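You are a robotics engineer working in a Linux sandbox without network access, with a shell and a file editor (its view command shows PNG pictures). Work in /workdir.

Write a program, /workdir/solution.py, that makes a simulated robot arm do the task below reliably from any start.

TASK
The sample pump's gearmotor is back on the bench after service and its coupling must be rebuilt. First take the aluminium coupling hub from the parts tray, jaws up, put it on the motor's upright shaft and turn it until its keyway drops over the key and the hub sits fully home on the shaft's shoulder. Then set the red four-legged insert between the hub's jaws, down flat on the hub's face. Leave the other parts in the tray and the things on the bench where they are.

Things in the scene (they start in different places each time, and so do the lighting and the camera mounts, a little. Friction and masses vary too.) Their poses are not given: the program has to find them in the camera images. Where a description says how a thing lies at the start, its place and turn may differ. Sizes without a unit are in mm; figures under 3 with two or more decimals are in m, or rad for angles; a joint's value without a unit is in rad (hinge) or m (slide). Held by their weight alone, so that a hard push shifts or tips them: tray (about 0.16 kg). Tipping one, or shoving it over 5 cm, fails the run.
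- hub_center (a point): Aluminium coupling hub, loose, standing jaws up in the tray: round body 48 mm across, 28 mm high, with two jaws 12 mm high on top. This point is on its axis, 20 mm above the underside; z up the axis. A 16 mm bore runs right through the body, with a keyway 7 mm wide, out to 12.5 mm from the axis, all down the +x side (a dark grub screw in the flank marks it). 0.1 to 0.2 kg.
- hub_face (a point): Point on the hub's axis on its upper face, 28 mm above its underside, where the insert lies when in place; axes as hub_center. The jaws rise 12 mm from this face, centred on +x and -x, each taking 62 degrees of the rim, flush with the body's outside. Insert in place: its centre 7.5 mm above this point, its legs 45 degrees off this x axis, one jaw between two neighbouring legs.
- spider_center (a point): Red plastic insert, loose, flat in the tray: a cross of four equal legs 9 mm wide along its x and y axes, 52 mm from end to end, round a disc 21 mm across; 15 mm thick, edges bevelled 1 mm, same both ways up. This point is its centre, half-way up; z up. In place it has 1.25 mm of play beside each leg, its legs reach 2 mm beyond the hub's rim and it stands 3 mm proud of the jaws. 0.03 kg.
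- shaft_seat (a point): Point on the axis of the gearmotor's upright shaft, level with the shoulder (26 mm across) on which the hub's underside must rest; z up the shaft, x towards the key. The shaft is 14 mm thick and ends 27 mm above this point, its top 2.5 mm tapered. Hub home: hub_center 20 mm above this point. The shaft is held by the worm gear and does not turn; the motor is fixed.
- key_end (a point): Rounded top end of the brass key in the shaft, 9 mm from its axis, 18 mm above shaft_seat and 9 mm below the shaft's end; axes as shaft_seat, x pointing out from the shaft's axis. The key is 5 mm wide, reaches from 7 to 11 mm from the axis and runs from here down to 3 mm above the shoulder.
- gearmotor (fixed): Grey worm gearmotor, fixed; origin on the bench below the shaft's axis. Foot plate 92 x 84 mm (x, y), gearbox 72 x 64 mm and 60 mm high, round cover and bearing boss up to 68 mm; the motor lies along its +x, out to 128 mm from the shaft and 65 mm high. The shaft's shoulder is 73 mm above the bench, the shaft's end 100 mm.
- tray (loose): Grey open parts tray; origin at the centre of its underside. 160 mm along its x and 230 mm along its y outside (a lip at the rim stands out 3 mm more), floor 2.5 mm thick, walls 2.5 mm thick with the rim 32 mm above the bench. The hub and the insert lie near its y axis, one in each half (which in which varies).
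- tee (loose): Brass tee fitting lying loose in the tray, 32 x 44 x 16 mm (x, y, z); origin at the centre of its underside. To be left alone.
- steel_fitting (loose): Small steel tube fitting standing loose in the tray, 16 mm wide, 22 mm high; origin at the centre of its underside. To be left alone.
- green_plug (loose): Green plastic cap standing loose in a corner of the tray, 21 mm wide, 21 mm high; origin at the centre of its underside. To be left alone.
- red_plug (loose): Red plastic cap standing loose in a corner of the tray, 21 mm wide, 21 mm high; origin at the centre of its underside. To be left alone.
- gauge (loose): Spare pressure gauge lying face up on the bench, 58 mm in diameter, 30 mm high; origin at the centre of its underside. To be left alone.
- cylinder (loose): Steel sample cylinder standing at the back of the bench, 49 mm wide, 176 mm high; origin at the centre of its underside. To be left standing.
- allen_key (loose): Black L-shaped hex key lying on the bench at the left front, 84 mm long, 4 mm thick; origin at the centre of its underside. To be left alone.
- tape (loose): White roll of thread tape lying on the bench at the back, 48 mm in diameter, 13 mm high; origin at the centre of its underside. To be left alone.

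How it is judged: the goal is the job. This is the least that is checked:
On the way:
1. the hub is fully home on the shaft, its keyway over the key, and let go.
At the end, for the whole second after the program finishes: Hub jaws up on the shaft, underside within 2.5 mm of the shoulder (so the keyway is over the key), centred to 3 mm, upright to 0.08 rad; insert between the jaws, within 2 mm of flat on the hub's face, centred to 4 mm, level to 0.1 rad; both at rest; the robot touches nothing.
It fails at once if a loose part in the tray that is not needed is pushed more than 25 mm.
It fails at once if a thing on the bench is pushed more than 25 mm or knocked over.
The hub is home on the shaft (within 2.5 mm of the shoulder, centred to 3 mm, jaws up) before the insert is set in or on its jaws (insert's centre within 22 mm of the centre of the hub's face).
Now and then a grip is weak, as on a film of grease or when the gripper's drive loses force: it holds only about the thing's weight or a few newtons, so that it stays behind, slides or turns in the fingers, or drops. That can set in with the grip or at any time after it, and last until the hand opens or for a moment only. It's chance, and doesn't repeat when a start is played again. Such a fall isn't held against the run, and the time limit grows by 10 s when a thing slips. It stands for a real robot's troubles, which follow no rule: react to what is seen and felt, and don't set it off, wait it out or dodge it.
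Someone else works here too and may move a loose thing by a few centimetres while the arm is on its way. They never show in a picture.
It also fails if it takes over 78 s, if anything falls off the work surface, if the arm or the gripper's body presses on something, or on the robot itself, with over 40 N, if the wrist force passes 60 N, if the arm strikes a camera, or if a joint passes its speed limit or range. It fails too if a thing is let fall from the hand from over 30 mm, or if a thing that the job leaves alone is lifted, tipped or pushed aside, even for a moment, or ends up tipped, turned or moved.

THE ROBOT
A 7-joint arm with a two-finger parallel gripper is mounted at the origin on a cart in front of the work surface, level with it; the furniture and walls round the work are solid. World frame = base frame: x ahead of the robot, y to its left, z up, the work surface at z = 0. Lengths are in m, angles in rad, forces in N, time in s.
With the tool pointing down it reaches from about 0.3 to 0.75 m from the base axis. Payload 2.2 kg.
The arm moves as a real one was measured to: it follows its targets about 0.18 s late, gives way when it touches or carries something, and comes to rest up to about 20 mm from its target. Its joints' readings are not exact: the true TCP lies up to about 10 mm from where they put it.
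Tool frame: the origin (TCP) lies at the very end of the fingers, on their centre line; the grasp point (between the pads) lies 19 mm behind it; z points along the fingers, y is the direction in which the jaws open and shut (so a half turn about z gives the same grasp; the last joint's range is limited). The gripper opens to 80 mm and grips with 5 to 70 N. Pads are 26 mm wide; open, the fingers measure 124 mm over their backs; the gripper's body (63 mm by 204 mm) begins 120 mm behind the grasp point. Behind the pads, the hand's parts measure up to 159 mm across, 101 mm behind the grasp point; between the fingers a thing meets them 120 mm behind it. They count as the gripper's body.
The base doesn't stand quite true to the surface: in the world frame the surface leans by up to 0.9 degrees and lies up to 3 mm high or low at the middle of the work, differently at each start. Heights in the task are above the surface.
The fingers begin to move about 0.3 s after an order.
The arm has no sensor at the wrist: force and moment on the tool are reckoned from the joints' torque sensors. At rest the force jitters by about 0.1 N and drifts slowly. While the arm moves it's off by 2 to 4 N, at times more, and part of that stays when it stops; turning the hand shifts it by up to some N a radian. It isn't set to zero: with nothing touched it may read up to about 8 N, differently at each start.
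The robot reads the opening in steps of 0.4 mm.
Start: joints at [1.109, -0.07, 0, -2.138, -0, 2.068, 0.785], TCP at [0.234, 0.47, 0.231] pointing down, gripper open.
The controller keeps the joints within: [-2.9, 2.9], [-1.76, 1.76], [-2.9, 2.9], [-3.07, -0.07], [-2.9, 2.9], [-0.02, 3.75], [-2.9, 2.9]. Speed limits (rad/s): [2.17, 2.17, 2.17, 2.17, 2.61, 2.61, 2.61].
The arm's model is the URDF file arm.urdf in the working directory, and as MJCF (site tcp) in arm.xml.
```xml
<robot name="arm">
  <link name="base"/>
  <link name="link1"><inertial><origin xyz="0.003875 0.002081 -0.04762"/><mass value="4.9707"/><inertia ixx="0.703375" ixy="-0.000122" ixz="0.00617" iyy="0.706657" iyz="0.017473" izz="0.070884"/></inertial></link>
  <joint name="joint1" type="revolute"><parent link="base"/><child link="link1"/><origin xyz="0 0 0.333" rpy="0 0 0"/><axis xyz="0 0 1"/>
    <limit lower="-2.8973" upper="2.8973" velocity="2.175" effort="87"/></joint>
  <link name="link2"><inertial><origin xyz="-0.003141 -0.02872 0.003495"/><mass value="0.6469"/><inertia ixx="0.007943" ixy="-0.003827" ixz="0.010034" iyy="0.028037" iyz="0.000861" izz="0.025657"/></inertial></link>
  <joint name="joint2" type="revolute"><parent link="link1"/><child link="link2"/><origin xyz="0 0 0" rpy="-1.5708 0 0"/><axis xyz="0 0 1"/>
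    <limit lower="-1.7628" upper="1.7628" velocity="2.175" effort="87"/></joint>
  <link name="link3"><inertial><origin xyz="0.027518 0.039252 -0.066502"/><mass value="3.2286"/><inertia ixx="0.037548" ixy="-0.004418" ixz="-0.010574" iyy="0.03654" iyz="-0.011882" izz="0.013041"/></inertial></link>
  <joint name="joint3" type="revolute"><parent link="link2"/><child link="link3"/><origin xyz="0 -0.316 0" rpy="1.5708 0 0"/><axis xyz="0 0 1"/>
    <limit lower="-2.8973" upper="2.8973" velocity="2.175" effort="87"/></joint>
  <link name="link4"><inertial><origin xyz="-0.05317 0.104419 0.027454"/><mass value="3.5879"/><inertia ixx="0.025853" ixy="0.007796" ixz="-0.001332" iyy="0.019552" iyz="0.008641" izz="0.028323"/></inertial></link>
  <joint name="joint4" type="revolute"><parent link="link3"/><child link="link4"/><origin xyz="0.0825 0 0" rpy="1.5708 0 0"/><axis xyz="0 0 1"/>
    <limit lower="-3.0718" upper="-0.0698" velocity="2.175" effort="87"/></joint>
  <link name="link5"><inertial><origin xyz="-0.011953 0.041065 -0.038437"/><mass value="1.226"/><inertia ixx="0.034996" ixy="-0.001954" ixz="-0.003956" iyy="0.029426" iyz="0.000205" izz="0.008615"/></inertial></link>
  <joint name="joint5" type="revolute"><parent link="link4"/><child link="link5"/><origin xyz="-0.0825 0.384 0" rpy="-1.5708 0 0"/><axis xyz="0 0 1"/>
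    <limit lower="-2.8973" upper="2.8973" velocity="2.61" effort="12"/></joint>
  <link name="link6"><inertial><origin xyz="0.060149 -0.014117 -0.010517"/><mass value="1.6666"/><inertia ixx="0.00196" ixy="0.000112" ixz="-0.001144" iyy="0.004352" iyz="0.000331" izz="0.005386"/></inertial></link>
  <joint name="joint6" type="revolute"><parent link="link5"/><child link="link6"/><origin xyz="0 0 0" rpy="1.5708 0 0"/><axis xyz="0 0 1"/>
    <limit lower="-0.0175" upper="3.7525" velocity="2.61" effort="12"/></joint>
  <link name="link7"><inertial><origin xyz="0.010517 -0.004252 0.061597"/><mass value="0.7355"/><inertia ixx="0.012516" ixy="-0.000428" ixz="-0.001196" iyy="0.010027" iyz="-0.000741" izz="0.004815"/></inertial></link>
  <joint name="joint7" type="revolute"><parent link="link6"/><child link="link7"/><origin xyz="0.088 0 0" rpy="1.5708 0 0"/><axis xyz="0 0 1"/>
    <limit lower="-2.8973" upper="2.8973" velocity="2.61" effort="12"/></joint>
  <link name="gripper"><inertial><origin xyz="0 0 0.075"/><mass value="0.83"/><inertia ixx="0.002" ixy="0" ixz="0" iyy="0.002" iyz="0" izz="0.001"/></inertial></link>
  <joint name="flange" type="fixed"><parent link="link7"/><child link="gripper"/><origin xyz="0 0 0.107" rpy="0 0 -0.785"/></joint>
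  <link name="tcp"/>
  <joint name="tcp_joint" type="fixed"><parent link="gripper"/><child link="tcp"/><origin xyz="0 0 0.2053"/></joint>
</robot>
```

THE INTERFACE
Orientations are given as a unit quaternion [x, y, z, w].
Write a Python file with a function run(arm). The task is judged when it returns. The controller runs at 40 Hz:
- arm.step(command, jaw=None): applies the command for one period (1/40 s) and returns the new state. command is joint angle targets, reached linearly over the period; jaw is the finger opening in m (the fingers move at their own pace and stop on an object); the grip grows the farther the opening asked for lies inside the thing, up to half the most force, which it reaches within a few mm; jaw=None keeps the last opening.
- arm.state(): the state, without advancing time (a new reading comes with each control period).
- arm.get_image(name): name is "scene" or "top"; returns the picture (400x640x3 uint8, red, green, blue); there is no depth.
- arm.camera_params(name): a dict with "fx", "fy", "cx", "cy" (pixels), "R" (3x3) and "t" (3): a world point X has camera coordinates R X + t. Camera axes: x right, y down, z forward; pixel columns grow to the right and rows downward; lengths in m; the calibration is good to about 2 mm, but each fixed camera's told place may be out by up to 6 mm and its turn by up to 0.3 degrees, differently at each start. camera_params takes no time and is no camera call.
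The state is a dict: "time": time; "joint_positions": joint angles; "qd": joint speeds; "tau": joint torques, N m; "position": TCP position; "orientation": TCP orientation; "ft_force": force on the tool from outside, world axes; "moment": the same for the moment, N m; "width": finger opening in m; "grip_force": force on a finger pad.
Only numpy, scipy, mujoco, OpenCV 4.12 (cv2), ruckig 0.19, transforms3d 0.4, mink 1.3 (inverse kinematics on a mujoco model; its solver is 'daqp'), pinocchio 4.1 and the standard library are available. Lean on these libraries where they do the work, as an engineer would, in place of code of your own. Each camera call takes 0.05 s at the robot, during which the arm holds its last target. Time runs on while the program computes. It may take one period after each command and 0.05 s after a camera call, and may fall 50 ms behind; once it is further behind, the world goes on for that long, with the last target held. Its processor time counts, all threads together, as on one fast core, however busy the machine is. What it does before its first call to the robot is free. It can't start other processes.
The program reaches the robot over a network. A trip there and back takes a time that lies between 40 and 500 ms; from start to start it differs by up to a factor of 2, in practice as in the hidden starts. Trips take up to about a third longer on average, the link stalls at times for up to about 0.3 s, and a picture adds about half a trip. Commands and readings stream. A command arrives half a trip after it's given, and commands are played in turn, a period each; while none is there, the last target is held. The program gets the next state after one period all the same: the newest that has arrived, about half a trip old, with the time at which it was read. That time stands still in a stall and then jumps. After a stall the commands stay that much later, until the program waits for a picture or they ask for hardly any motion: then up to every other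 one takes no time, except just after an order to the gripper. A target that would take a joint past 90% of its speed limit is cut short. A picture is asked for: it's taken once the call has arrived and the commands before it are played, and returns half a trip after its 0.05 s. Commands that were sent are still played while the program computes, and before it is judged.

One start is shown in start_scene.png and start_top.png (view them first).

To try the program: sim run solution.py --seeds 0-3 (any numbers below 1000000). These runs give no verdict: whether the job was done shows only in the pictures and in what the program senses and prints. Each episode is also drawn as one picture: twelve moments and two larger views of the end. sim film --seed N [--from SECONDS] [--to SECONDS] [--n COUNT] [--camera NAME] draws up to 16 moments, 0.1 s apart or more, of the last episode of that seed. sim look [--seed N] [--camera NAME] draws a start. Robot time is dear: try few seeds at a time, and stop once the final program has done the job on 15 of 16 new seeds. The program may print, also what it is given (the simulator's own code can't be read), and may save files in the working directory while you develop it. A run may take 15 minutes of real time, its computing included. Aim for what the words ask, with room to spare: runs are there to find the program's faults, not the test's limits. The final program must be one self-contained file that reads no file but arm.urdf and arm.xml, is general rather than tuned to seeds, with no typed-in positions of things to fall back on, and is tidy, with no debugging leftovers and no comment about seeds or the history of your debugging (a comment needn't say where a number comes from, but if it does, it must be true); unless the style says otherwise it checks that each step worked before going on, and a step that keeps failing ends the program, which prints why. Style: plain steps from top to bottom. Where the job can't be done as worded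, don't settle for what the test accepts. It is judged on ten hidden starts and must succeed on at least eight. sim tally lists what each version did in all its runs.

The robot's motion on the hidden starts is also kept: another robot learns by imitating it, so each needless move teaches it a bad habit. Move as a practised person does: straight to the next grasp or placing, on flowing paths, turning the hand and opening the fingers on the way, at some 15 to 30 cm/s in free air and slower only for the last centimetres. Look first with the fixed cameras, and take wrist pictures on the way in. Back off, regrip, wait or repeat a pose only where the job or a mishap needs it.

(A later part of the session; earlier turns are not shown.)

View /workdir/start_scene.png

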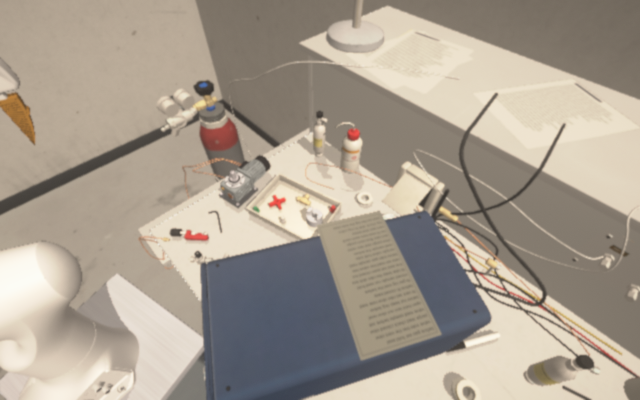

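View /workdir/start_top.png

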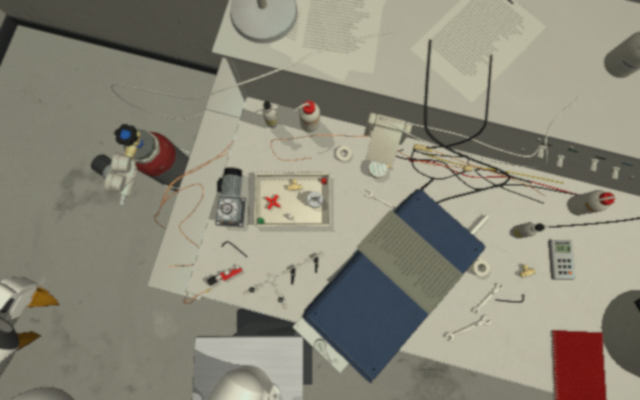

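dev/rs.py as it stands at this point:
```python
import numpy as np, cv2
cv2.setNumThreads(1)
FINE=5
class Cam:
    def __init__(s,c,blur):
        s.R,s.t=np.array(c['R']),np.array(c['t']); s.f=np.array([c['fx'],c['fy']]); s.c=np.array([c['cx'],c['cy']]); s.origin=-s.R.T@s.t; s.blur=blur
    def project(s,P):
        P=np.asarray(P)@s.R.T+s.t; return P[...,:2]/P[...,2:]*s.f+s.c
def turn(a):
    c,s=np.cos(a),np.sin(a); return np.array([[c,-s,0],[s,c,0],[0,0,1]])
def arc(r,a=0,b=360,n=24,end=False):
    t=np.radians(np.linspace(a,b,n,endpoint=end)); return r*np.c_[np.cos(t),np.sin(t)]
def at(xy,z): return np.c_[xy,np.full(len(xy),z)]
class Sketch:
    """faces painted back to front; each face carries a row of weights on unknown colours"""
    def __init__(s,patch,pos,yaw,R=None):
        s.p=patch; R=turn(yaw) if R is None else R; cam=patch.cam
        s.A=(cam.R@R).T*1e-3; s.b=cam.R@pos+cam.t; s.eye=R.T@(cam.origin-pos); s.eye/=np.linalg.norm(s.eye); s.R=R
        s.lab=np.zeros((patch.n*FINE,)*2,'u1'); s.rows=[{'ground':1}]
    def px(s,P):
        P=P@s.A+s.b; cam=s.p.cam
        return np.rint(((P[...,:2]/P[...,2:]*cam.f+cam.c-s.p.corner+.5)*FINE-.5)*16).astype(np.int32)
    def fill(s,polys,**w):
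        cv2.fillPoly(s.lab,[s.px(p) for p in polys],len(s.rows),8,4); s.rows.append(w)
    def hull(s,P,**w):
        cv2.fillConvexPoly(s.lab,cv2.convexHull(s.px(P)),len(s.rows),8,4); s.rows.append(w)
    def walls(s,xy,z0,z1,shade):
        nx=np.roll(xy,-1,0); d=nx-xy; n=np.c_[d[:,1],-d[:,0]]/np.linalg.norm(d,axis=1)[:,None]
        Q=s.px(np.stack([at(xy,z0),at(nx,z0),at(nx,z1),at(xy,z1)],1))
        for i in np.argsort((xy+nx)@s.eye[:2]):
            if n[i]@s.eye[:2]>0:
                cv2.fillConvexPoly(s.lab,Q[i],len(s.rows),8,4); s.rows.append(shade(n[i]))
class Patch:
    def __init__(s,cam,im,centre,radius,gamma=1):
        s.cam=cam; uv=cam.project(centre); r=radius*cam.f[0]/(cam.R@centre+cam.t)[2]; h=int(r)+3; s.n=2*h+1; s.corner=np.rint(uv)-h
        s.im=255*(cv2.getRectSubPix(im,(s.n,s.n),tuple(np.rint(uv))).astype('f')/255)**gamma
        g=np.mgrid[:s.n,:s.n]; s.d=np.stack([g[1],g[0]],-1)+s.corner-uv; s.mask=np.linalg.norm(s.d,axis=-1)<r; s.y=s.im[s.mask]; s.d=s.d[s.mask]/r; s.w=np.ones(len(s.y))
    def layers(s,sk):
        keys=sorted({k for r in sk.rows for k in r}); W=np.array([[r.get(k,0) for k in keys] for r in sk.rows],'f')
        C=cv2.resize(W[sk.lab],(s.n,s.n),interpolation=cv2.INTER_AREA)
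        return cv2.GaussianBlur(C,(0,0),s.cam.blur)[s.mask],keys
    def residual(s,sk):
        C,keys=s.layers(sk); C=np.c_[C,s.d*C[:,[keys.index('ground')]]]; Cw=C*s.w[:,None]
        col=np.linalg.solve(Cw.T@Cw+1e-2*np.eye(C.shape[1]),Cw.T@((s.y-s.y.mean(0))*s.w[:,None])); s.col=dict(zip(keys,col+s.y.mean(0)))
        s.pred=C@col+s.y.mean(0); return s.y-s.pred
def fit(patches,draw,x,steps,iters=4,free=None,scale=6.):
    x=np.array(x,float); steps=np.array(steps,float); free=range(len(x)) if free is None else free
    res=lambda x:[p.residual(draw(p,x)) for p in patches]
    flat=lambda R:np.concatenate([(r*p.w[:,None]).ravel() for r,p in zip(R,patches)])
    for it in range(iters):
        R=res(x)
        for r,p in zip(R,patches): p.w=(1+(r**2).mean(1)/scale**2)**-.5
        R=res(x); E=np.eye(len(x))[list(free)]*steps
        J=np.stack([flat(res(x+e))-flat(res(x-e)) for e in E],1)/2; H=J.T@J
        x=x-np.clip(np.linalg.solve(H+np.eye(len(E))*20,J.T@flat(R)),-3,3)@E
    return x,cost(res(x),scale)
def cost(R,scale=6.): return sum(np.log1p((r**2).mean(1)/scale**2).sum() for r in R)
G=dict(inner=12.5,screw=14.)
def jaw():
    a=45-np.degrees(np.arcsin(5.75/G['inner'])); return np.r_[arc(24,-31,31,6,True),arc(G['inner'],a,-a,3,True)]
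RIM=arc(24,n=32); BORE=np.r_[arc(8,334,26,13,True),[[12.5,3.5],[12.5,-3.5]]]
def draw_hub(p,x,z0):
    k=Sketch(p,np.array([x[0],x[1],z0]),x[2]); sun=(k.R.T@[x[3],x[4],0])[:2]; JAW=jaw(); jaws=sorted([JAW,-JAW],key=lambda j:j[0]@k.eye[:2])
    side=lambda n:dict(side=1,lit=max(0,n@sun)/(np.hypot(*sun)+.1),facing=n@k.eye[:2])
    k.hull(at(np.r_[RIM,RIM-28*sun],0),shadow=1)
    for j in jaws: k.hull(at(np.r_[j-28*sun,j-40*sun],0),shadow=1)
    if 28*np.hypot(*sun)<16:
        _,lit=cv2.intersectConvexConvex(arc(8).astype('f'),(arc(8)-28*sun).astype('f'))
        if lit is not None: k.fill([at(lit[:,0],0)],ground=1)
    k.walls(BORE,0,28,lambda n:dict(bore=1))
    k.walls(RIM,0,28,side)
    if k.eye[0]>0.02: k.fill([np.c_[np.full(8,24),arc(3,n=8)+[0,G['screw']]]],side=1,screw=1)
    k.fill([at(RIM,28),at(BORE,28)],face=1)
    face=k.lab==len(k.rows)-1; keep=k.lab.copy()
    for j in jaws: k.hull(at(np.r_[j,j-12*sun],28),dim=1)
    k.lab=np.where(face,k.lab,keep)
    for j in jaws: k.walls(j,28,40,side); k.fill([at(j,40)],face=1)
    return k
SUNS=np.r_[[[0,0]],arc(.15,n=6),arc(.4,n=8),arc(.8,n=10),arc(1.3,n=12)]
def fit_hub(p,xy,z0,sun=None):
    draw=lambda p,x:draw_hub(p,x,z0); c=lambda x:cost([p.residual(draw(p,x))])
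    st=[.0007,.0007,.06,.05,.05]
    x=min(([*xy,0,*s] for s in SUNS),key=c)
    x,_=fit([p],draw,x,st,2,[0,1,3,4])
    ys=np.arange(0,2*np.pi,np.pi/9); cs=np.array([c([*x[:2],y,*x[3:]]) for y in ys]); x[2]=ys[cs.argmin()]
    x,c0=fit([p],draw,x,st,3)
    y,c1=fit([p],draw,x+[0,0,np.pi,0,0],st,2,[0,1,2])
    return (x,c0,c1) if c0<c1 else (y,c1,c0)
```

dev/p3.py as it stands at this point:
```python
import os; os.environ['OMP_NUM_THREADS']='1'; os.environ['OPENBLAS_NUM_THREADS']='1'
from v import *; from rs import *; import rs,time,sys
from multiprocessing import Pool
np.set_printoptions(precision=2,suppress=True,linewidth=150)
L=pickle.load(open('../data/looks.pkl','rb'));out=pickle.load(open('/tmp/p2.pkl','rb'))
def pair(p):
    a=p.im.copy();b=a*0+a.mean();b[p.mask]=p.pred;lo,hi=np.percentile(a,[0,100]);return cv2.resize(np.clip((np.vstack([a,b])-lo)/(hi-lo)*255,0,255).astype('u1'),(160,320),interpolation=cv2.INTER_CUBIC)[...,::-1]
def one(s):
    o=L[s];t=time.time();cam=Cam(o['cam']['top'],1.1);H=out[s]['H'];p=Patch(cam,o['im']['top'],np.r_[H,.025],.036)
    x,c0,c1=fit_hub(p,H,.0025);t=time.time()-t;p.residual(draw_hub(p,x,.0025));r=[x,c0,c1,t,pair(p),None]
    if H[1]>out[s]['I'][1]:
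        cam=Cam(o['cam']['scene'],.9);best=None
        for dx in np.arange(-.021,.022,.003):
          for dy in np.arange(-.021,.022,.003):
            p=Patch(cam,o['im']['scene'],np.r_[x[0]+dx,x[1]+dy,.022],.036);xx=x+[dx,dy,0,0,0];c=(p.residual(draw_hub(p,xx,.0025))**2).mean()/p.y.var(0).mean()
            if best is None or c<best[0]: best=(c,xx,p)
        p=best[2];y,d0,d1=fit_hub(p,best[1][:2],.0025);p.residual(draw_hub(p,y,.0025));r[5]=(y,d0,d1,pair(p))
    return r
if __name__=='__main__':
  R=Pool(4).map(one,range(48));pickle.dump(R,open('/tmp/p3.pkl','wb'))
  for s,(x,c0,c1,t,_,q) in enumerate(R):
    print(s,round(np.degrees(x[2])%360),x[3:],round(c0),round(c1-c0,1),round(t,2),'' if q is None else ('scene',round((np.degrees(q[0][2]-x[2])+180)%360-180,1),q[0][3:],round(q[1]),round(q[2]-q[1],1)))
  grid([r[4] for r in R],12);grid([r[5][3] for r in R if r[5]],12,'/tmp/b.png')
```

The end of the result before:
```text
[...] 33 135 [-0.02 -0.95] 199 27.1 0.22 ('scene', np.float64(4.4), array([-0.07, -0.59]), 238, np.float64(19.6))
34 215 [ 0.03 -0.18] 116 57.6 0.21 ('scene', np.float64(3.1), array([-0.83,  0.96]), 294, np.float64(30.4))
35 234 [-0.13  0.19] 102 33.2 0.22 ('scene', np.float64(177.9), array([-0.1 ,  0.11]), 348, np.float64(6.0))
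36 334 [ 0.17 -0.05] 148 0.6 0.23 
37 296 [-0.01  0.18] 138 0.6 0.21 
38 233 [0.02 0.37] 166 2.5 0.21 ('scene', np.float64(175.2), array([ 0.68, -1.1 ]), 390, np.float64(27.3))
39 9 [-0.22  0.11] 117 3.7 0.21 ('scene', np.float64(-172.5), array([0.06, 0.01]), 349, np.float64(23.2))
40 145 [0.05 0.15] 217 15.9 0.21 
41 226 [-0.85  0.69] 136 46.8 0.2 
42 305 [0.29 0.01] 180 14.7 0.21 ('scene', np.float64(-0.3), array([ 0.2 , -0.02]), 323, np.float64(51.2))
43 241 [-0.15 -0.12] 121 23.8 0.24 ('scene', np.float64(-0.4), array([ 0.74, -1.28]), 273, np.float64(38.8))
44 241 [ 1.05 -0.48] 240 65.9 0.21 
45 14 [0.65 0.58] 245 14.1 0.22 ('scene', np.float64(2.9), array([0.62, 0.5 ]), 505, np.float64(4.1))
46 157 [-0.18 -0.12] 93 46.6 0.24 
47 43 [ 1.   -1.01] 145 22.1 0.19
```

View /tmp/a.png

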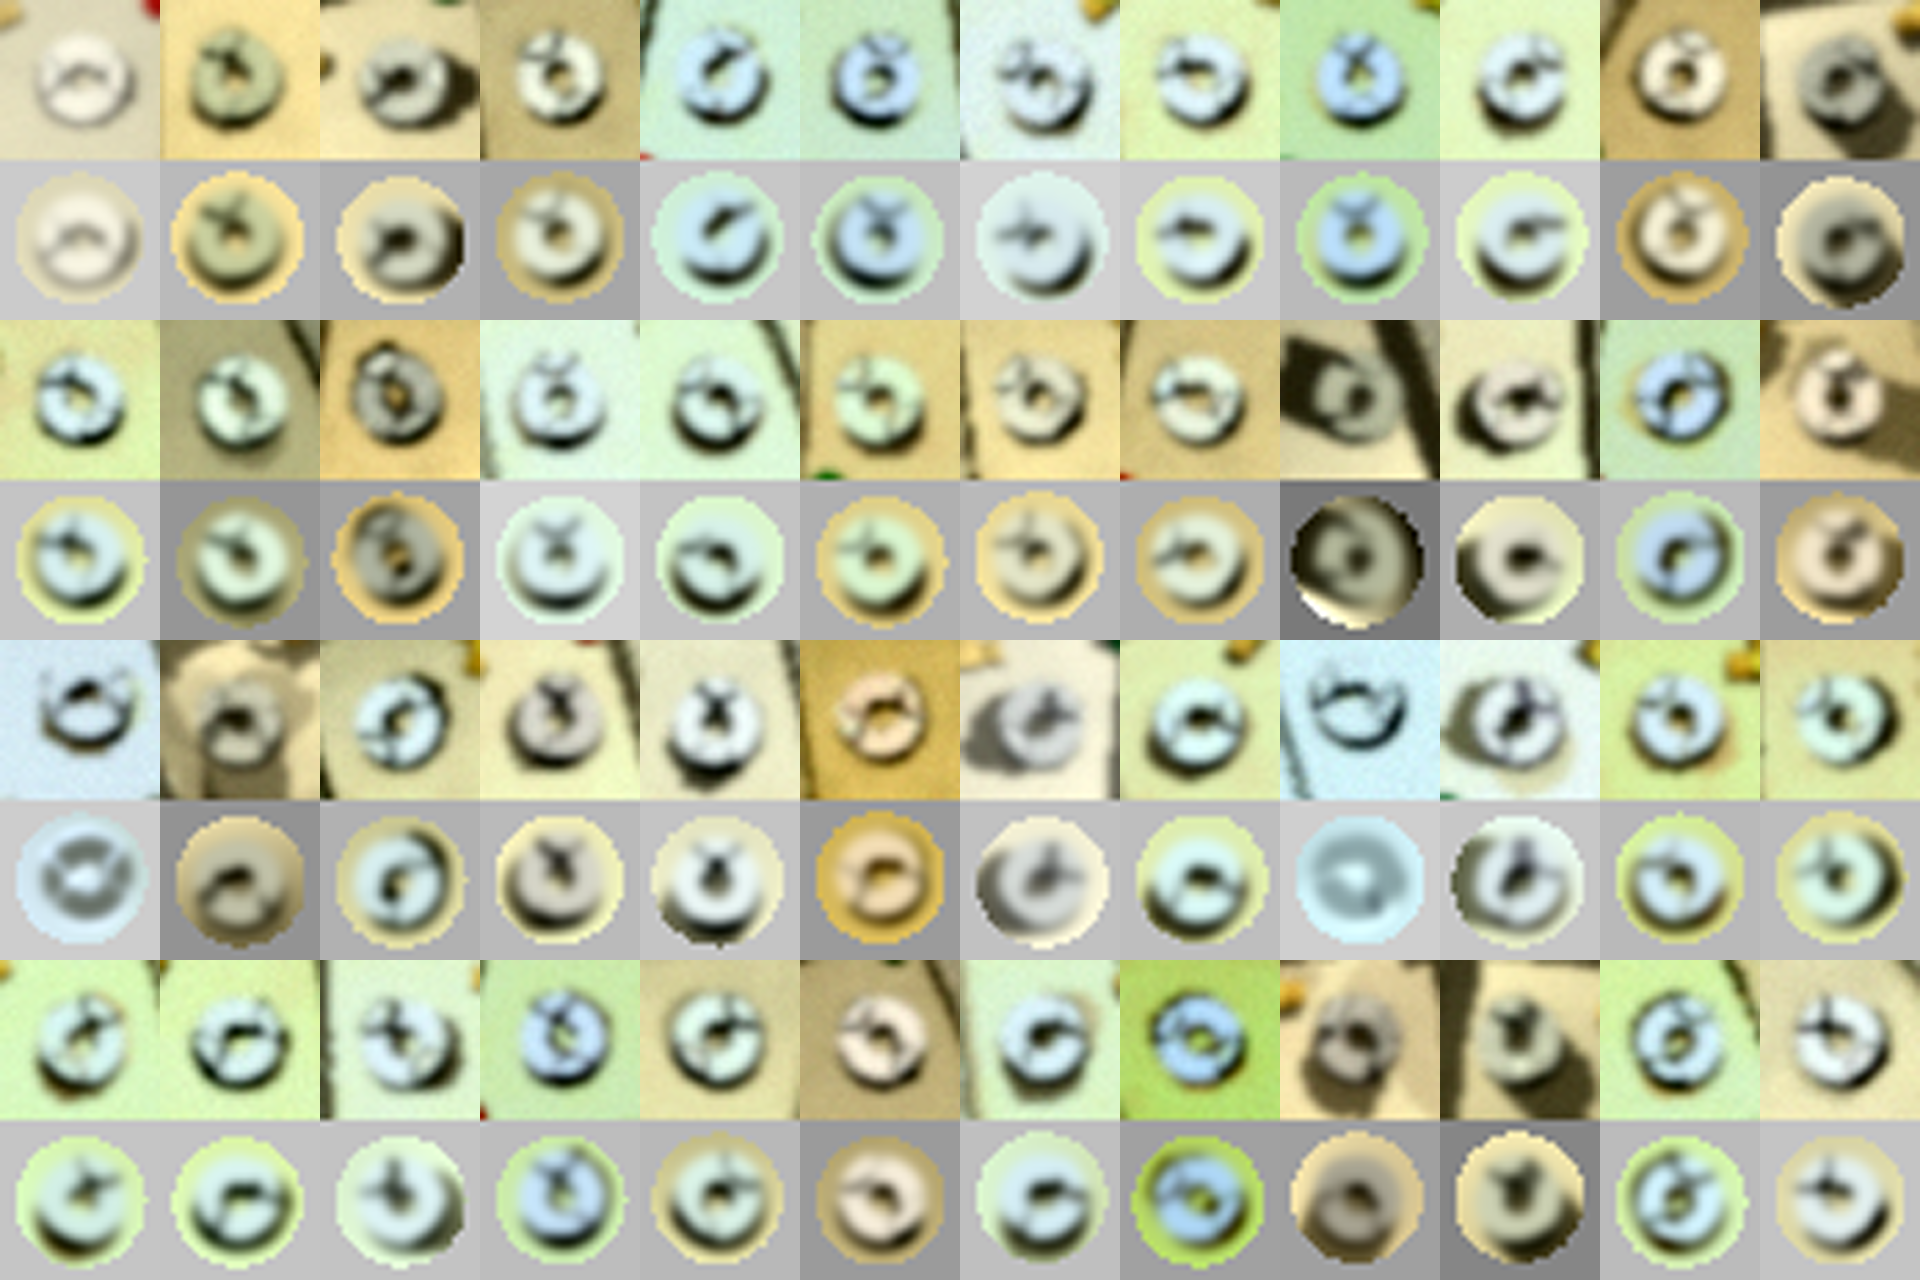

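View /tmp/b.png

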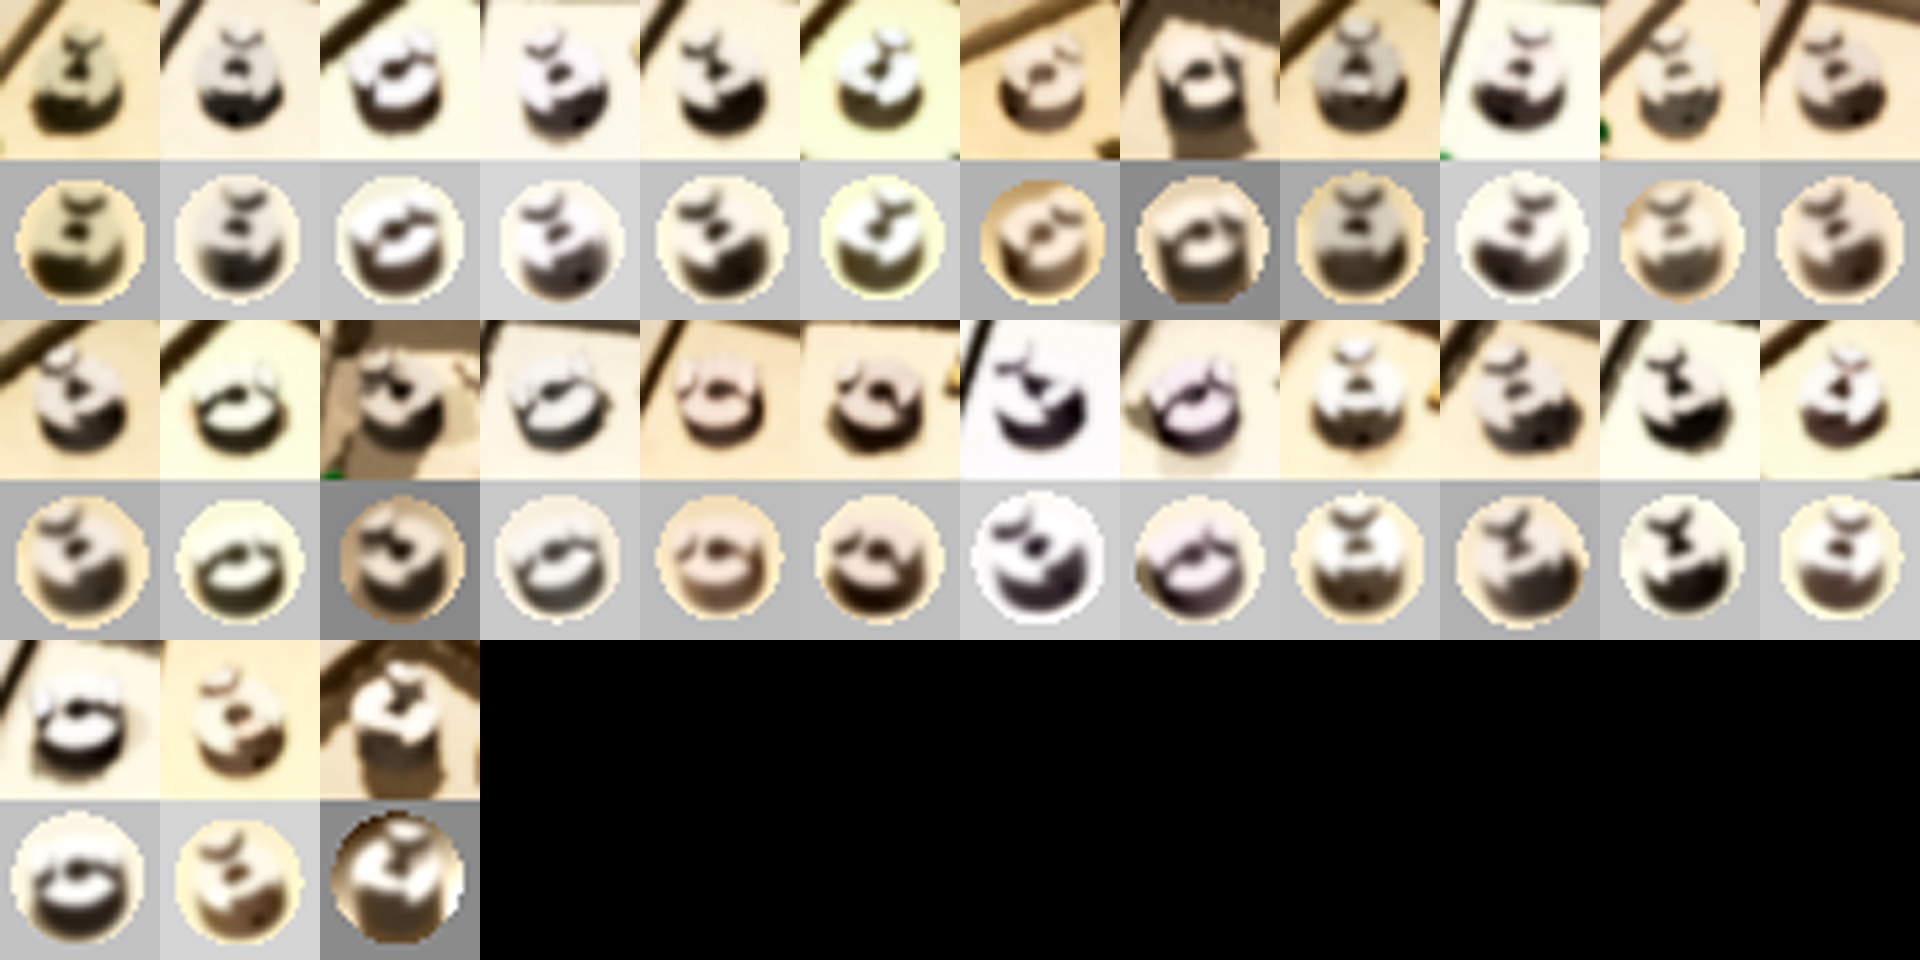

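```bash
cd /workdir/dev; python - <<'E'
s=open('rs.py').read()
s=s.replace("G=dict(inner=12.5,screw=14.)","G=dict(inner=12.5,screw=14.,rim=24.,bore=8.,kw=3.5,kl=12.5,off=5.75,sr=3.,jh=40.,top=1.1,scene=.9,gamma=1.,face=28.,base=0.)")
s=s.replace("np.arcsin(5.75/G['inner'])); return np.r_[arc(24,-31,31,6,True)","np.arcsin(G['off']/G['inner'])); b=45-np.degrees(np.arcsin(G['off']/24)); return np.r_[arc(G['rim'],-b,b,6,True)")
s=s.replace("    k=Sketch(p,np.array([x[0],x[1],z0]),x[2]);","    RIM=arc(G['rim'],n=32); BORE=np.r_[arc(G['bore'],334,26,13,True),[[G['kl'],G['kw']],[G['kl'],-G['kw']]]]\n    k=Sketch(p,np.array([x[0],x[1],z0]),x[2]);")
s=s.replace("arc(3,n=8)","arc(G['sr'],n=8)").replace("k.walls(j,28,40,side); k.fill([at(j,40)]","k.walls(j,28,G['jh'],side); k.fill([at(j,G['jh'])]").replace("k.walls(RIM,0,28","k.walls(RIM,G['base'],28")
open('rs.py','w').write(s)
E
cat > p4.py <<'E'
from p3 import *
R=pickle.load(open('/tmp/p3.pkl','rb'))
def job(a):
    s,n,g=a;rs.G.update(g);o=L[s];x=R[s][0] if n=='top' else R[s][5][0]
    if n=='top' and R[s][5] and abs((x[2]-R[s][5][0][2]+np.pi)%(2*np.pi)-np.pi)>2: x=x+[0,0,np.pi,0,0]
    p=Patch(Cam(o['cam'][n],g[n]),o['im'][n],np.r_[x[:2],.022],.034,g['gamma'])
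    x,c=fit([p],lambda p,x:draw_hub(p,x,.0025),x,[.0007,.0007,.06,.05,.05],3)
    y=255*(np.clip(p.y,1,999)/255)**(1/g['gamma']);q=255*(np.clip(p.pred,1,999)/255)**(1/g['gamma'])
    return cost([y-q]),x[2]
S=[s for s in range(48) if s not in(24,32,20,25,45)]
def ev(g,P):
    a=dict(zip(S,P.map(job,[(s,'top',g) for s in S])));S2=[s for s in S if R[s][5]];b=dict(zip(S2,P.map(job,[(s,'scene',g) for s in S2])))
    d=np.degrees([(a[s][1]-b[s][1]+np.pi/2)%np.pi-np.pi/2 for s in S2])
    return np.mean([v[0] for v in a.values()]),np.mean([v[0] for v in b.values()]),d.std()
if __name__=='__main__':
  P=Pool(4);g=dict(rs.G);cur=ev(g,P);print(cur)
  for rnd in range(2):
   for k,st in dict(top=.1,scene=.1,gamma=.5,inner=1.5,rim=.4,bore=.5,kw=.5,kl=1,off=.6,screw=2,sr=.7,jh=1,base=1).items():
    for sg in(1,-1):
        imp=False
        while True:
            h=dict(g);h[k]+=sg*st/(1+rnd)
            if h['inner']<h['off']*1.415: break
            e=ev(h,P)
            if e[0]+e[1]/2<cur[0]+cur[1]/2-.2: g,cur,imp=h,e,True
            else: break
        if imp: break
    print(k,round(g[k],2),np.round(cur,1),flush=True)
E
time python p4.py
```

```text
(np.float64(125.26411679547455), np.float64(292.1548209691384), np.float64(2.885385235400385))
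top 1.0 [121.5 292.2   2.7]
scene 0.8 [121.5 290.2   2.6]
gamma 2.0 [124.2 250.1   2.3]
inner 14.0 [122.5 247.5   2.1]
rim 23.6 [114.7 249.8   2.4]
bore 8.0 [114.7 249.8   2.4]
kw 3.5 [114.7 249.8   2.4]
kl 12.5 [114.7 249.8   2.4]
off 6.35 [114.2 243.4   2.3]
screw 12.0 [113.6 243.6   2.3]
sr 3.7 [113.4 243.3   2.3]
jh 39.0 [114.8 234.1   2.1]
base 1.0 [113.9 230.9   2.1]
top 1.0 [113.9 230.9   2.1]
scene 0.8 [113.9 230.9   2.1]
gamma 2.0 [113.9 230.9   2.1]
inner 13.25 [113.3 227.5   2.1]
rim 23.6 [113.3 227.5   2.1]
bore 8.0 [113.3 227.5   2.1]
kw 3.5 [113.3 227.5   2.1]
kl 12.5 [113.3 227.5   2.1]
off 6.35 [113.3 227.5   2.1]
screw 12.0 [113.3 227.5   2.1]
sr 3.7 [113.3 227.5   2.1]
jh 39.0 [113.3 227.5   2.1]
base 1.0 [113.3 227.5   2.1]

real	1m10.253s
user	4m11.679s
sys	0m0.623s
```

```bash
cd /workdir/dev; cat > p5.py <<'E'
from p3 import *
def draw_motor(p,x,g,key=None):
    k=Sketch(p,np.array([x[0],x[1],0]),0);sun=np.array(x[2:4]);side=lambda n:dict(side=1,lit=max(0,n@sun)/(np.hypot(*sun)+.1))
    k.hull(np.r_[at(arc(g['rc']),60),at(arc(g['rc']),g['zc'])],edge=1)
    k.fill([at(arc(g['rc']),g['zc'])],cover=1)
    k.hull(np.r_[at(arc(g['rb']),g['zc']),at(arc(g['rb']),g['zb'])],edge=1)
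    k.fill([at(arc(g['rb']),g['zb'])],cover=1)
    k.hull(at(np.r_[arc(7),arc(7)-34*sun],g['zc']),dim=1)
    k.fill([at(arc(g['rs']),g['zs'])],seal=1)
    k.walls(arc(g['rh']),g['zs'],73,side);k.fill([at(arc(g['rh']),73)],steel=1)
    L=min(27*np.hypot(*sun),7)/(np.hypot(*sun)+1e-6)
    k.hull(at(np.r_[arc(6.5),arc(6.5)-L*sun],73),side=1)
    def kk():
        B=np.array([[7,-2.5,0],[11,-2.5,0],[11,2.5,0],[7,2.5,0]])@turn(key).T;k.hull(np.r_[B+[0,0,76],B+[0,0,90.5]],key=1)
    front=key is not None and np.array([np.cos(key),np.sin(key)])@k.eye[:2]>0
    if key is not None and not front: kk()
    k.walls(arc(7,n=16),73,98.5,side);k.fill([at(arc(g['rt']),99.5)],steel=1)
    if front: kk()
    return k
def mpatch(cam,im,xy,r=.032):
    p=Patch(cam,im,np.r_[xy,.065],.036,2.);m=np.zeros(p.mask.shape,'u1');cv2.fillPoly(m,[np.rint((cam.project(at(xy+arc(r),.062))-p.corner)*16).astype('i')],1,8,4)
    keep=m[p.mask]>0;p.mask&=m>0;p.y=p.y[keep];p.d=p.d[keep];p.w=p.w[keep];return p
g0=dict(rc=29.5,zc=65.,rb=19.,zb=68.,rs=16.,zs=68.,rh=13.,rt=6.)
BL=dict(top=1.,scene=.8);out[2]['M']=np.array([.606,.045])
R3=pickle.load(open('/tmp/p3.pkl','rb'))
def init(s):
    o=L[s];X={};xy=out[s]['M']
    for n in('top','scene'):
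        cam=Cam(o['cam'][n],BL[n]);best=None
        for dx in np.arange(-.021,.022,.003):
          for dy in np.arange(-.021,.022,.003):
            p=mpatch(cam,o['im'][n],xy+[dx,dy]);x=np.r_[xy+[dx,dy],0,0];r=p.residual(draw_motor(p,x,g0));c=(r**2).mean()/p.y.var(0).mean()+(p.col['seal'].mean()>p.col['cover'].mean())+(p.col['ground'].mean()>p.col['cover'].mean())
            if best is None or c<best[0]: best=(c,x,p)
        p=best[2];x=min((np.r_[best[1][:2],u] for u in SUNS),key=lambda x:cost([p.residual(draw_motor(p,x,g0))]))
        X[n]=fit([p],lambda p,x:draw_motor(p,x,g0),x,[.0007,.0007,.05,.05],4)[0]
    return X
def job(a):
    s,n,x,g=a;o=L[s];p=mpatch(Cam(o['cam'][n],BL[n]),o['im'][n],x[:2]);x,c=fit([p],lambda p,x:draw_motor(p,x,g),x,[.0007,.0007,.05,.05],2);return c,x,pair(p)
if __name__=='__main__':
  P=Pool(4);X=P.map(init,range(48));ev=lambda g:P.map(job,[(s,n,X[s][n],g) for n in BL for s in range(48)])
  sc=lambda r:np.mean([a[0] for a in r]);g=dict(g0);cur=sc(ev(g));print(cur)
  for rnd in range(2):
   for k in g:
    for sg in(1,-1):
        imp=False
        while True:
            h=dict(g);h[k]+=sg*1/(1+rnd);e=sc(ev(h))
            if e<cur-.2: g,cur,imp=h,e,True
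            else: break
        if imp: break
    print(k,g[k],round(cur,1),flush=True)
  r=ev(g);grid([a[2] for a in r[:24]+r[48:72]],12);pickle.dump((g,[{n:r[s+48*i][1] for i,n in enumerate(BL)} for s in range(48)]),open('/tmp/p5.pkl','wb'))
E
time python p5.py
```

View /tmp/a.png

```text
409.24687921784835
rc 30.5 404.0
zc 64.0 400.1
rb 19.0 400.1
zb 69.0 399.5
rs 17.0 386.4
zs 69.0 380.9
rh 13.0 380.9
rt 5.0 380.3
rc 30.0 374.9
zc 64.0 374.9
rb 19.5 374.3
zb 69.0 374.3
rs 17.0 374.3
zs 69.0 374.3
rh 12.5 372.3
rt 5.0 372.3

real	0m44.221s
user	2m47.146s
sys	0m1.652s
```

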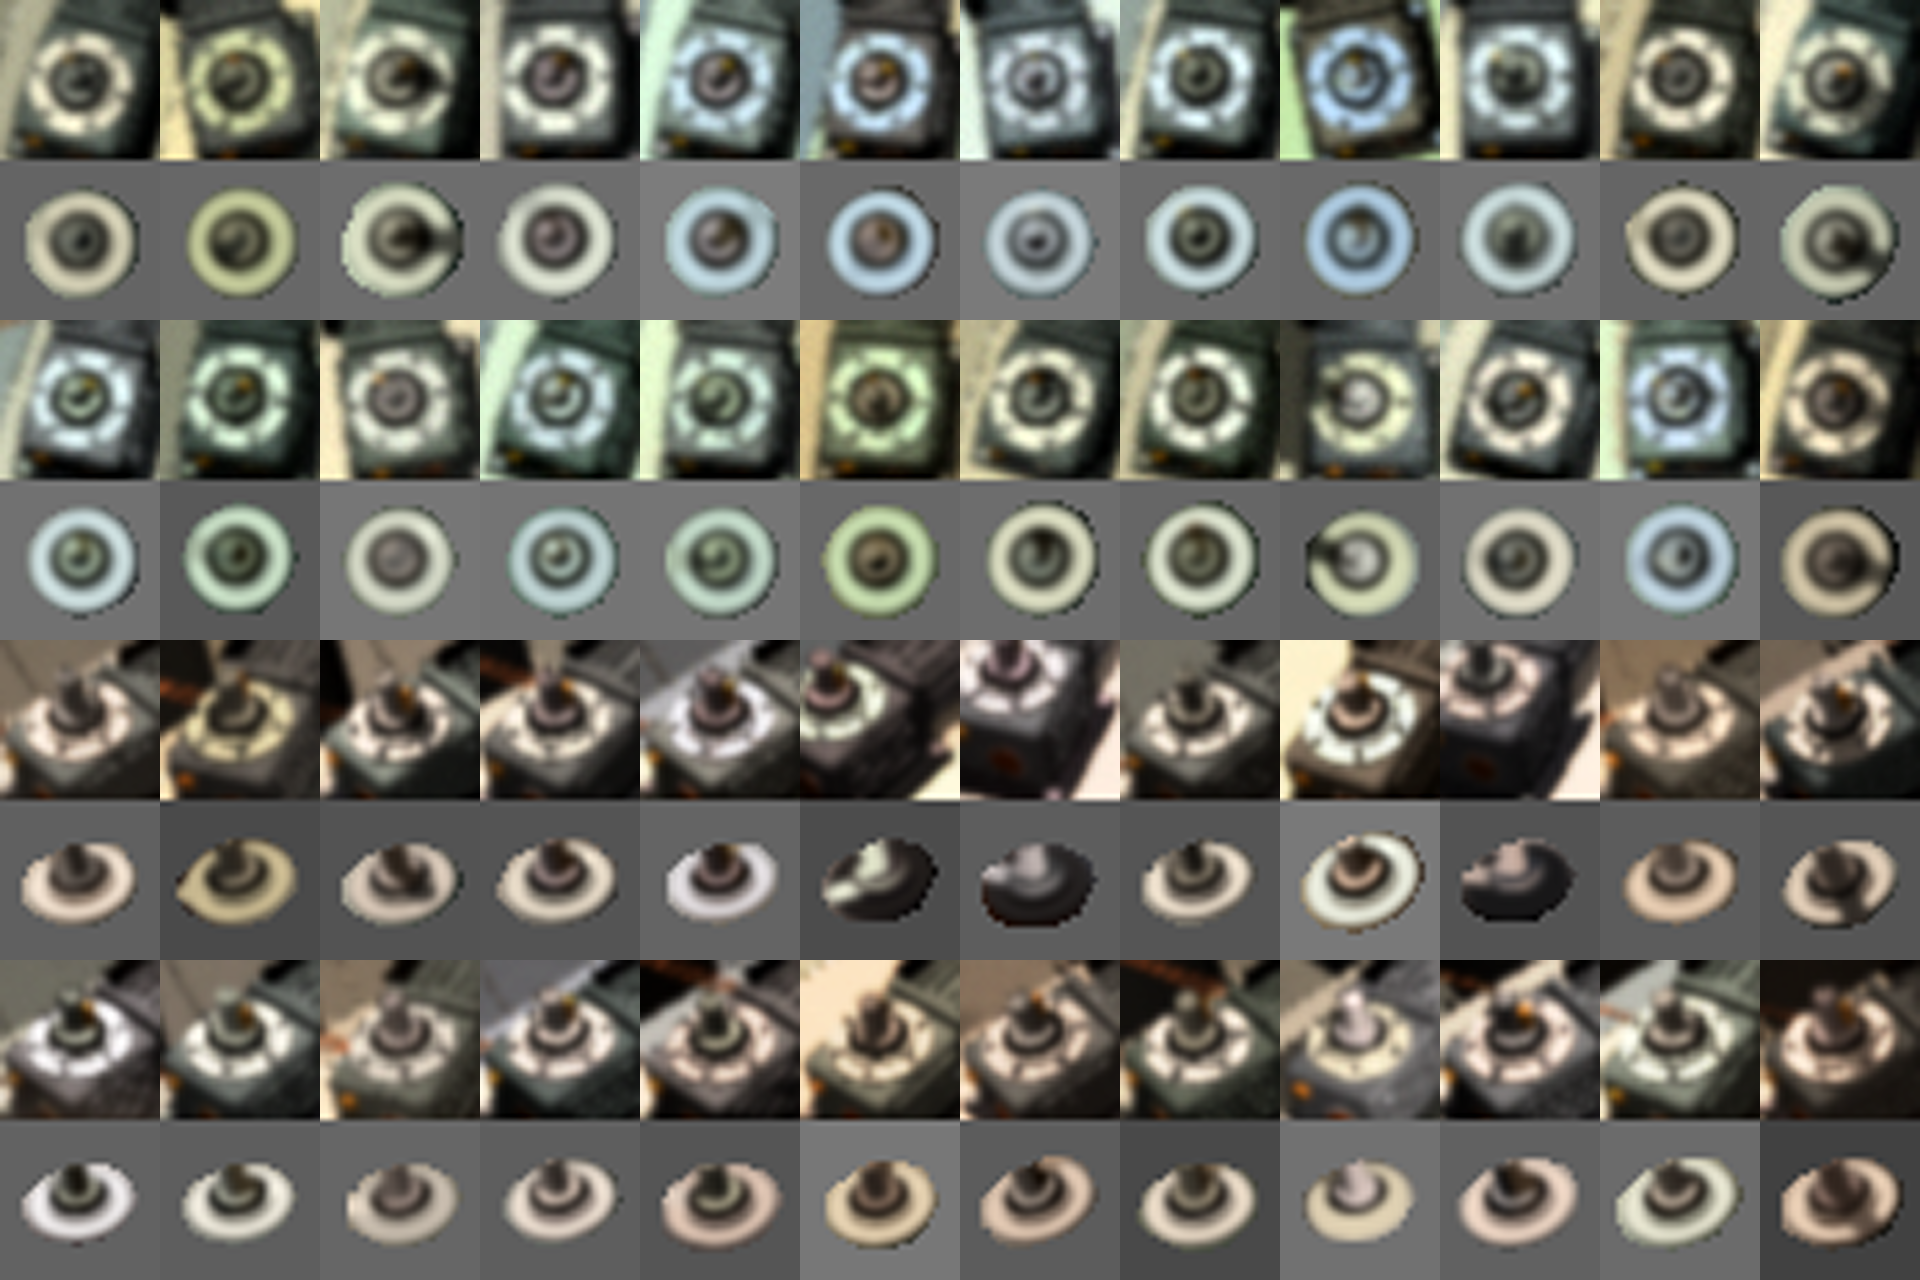

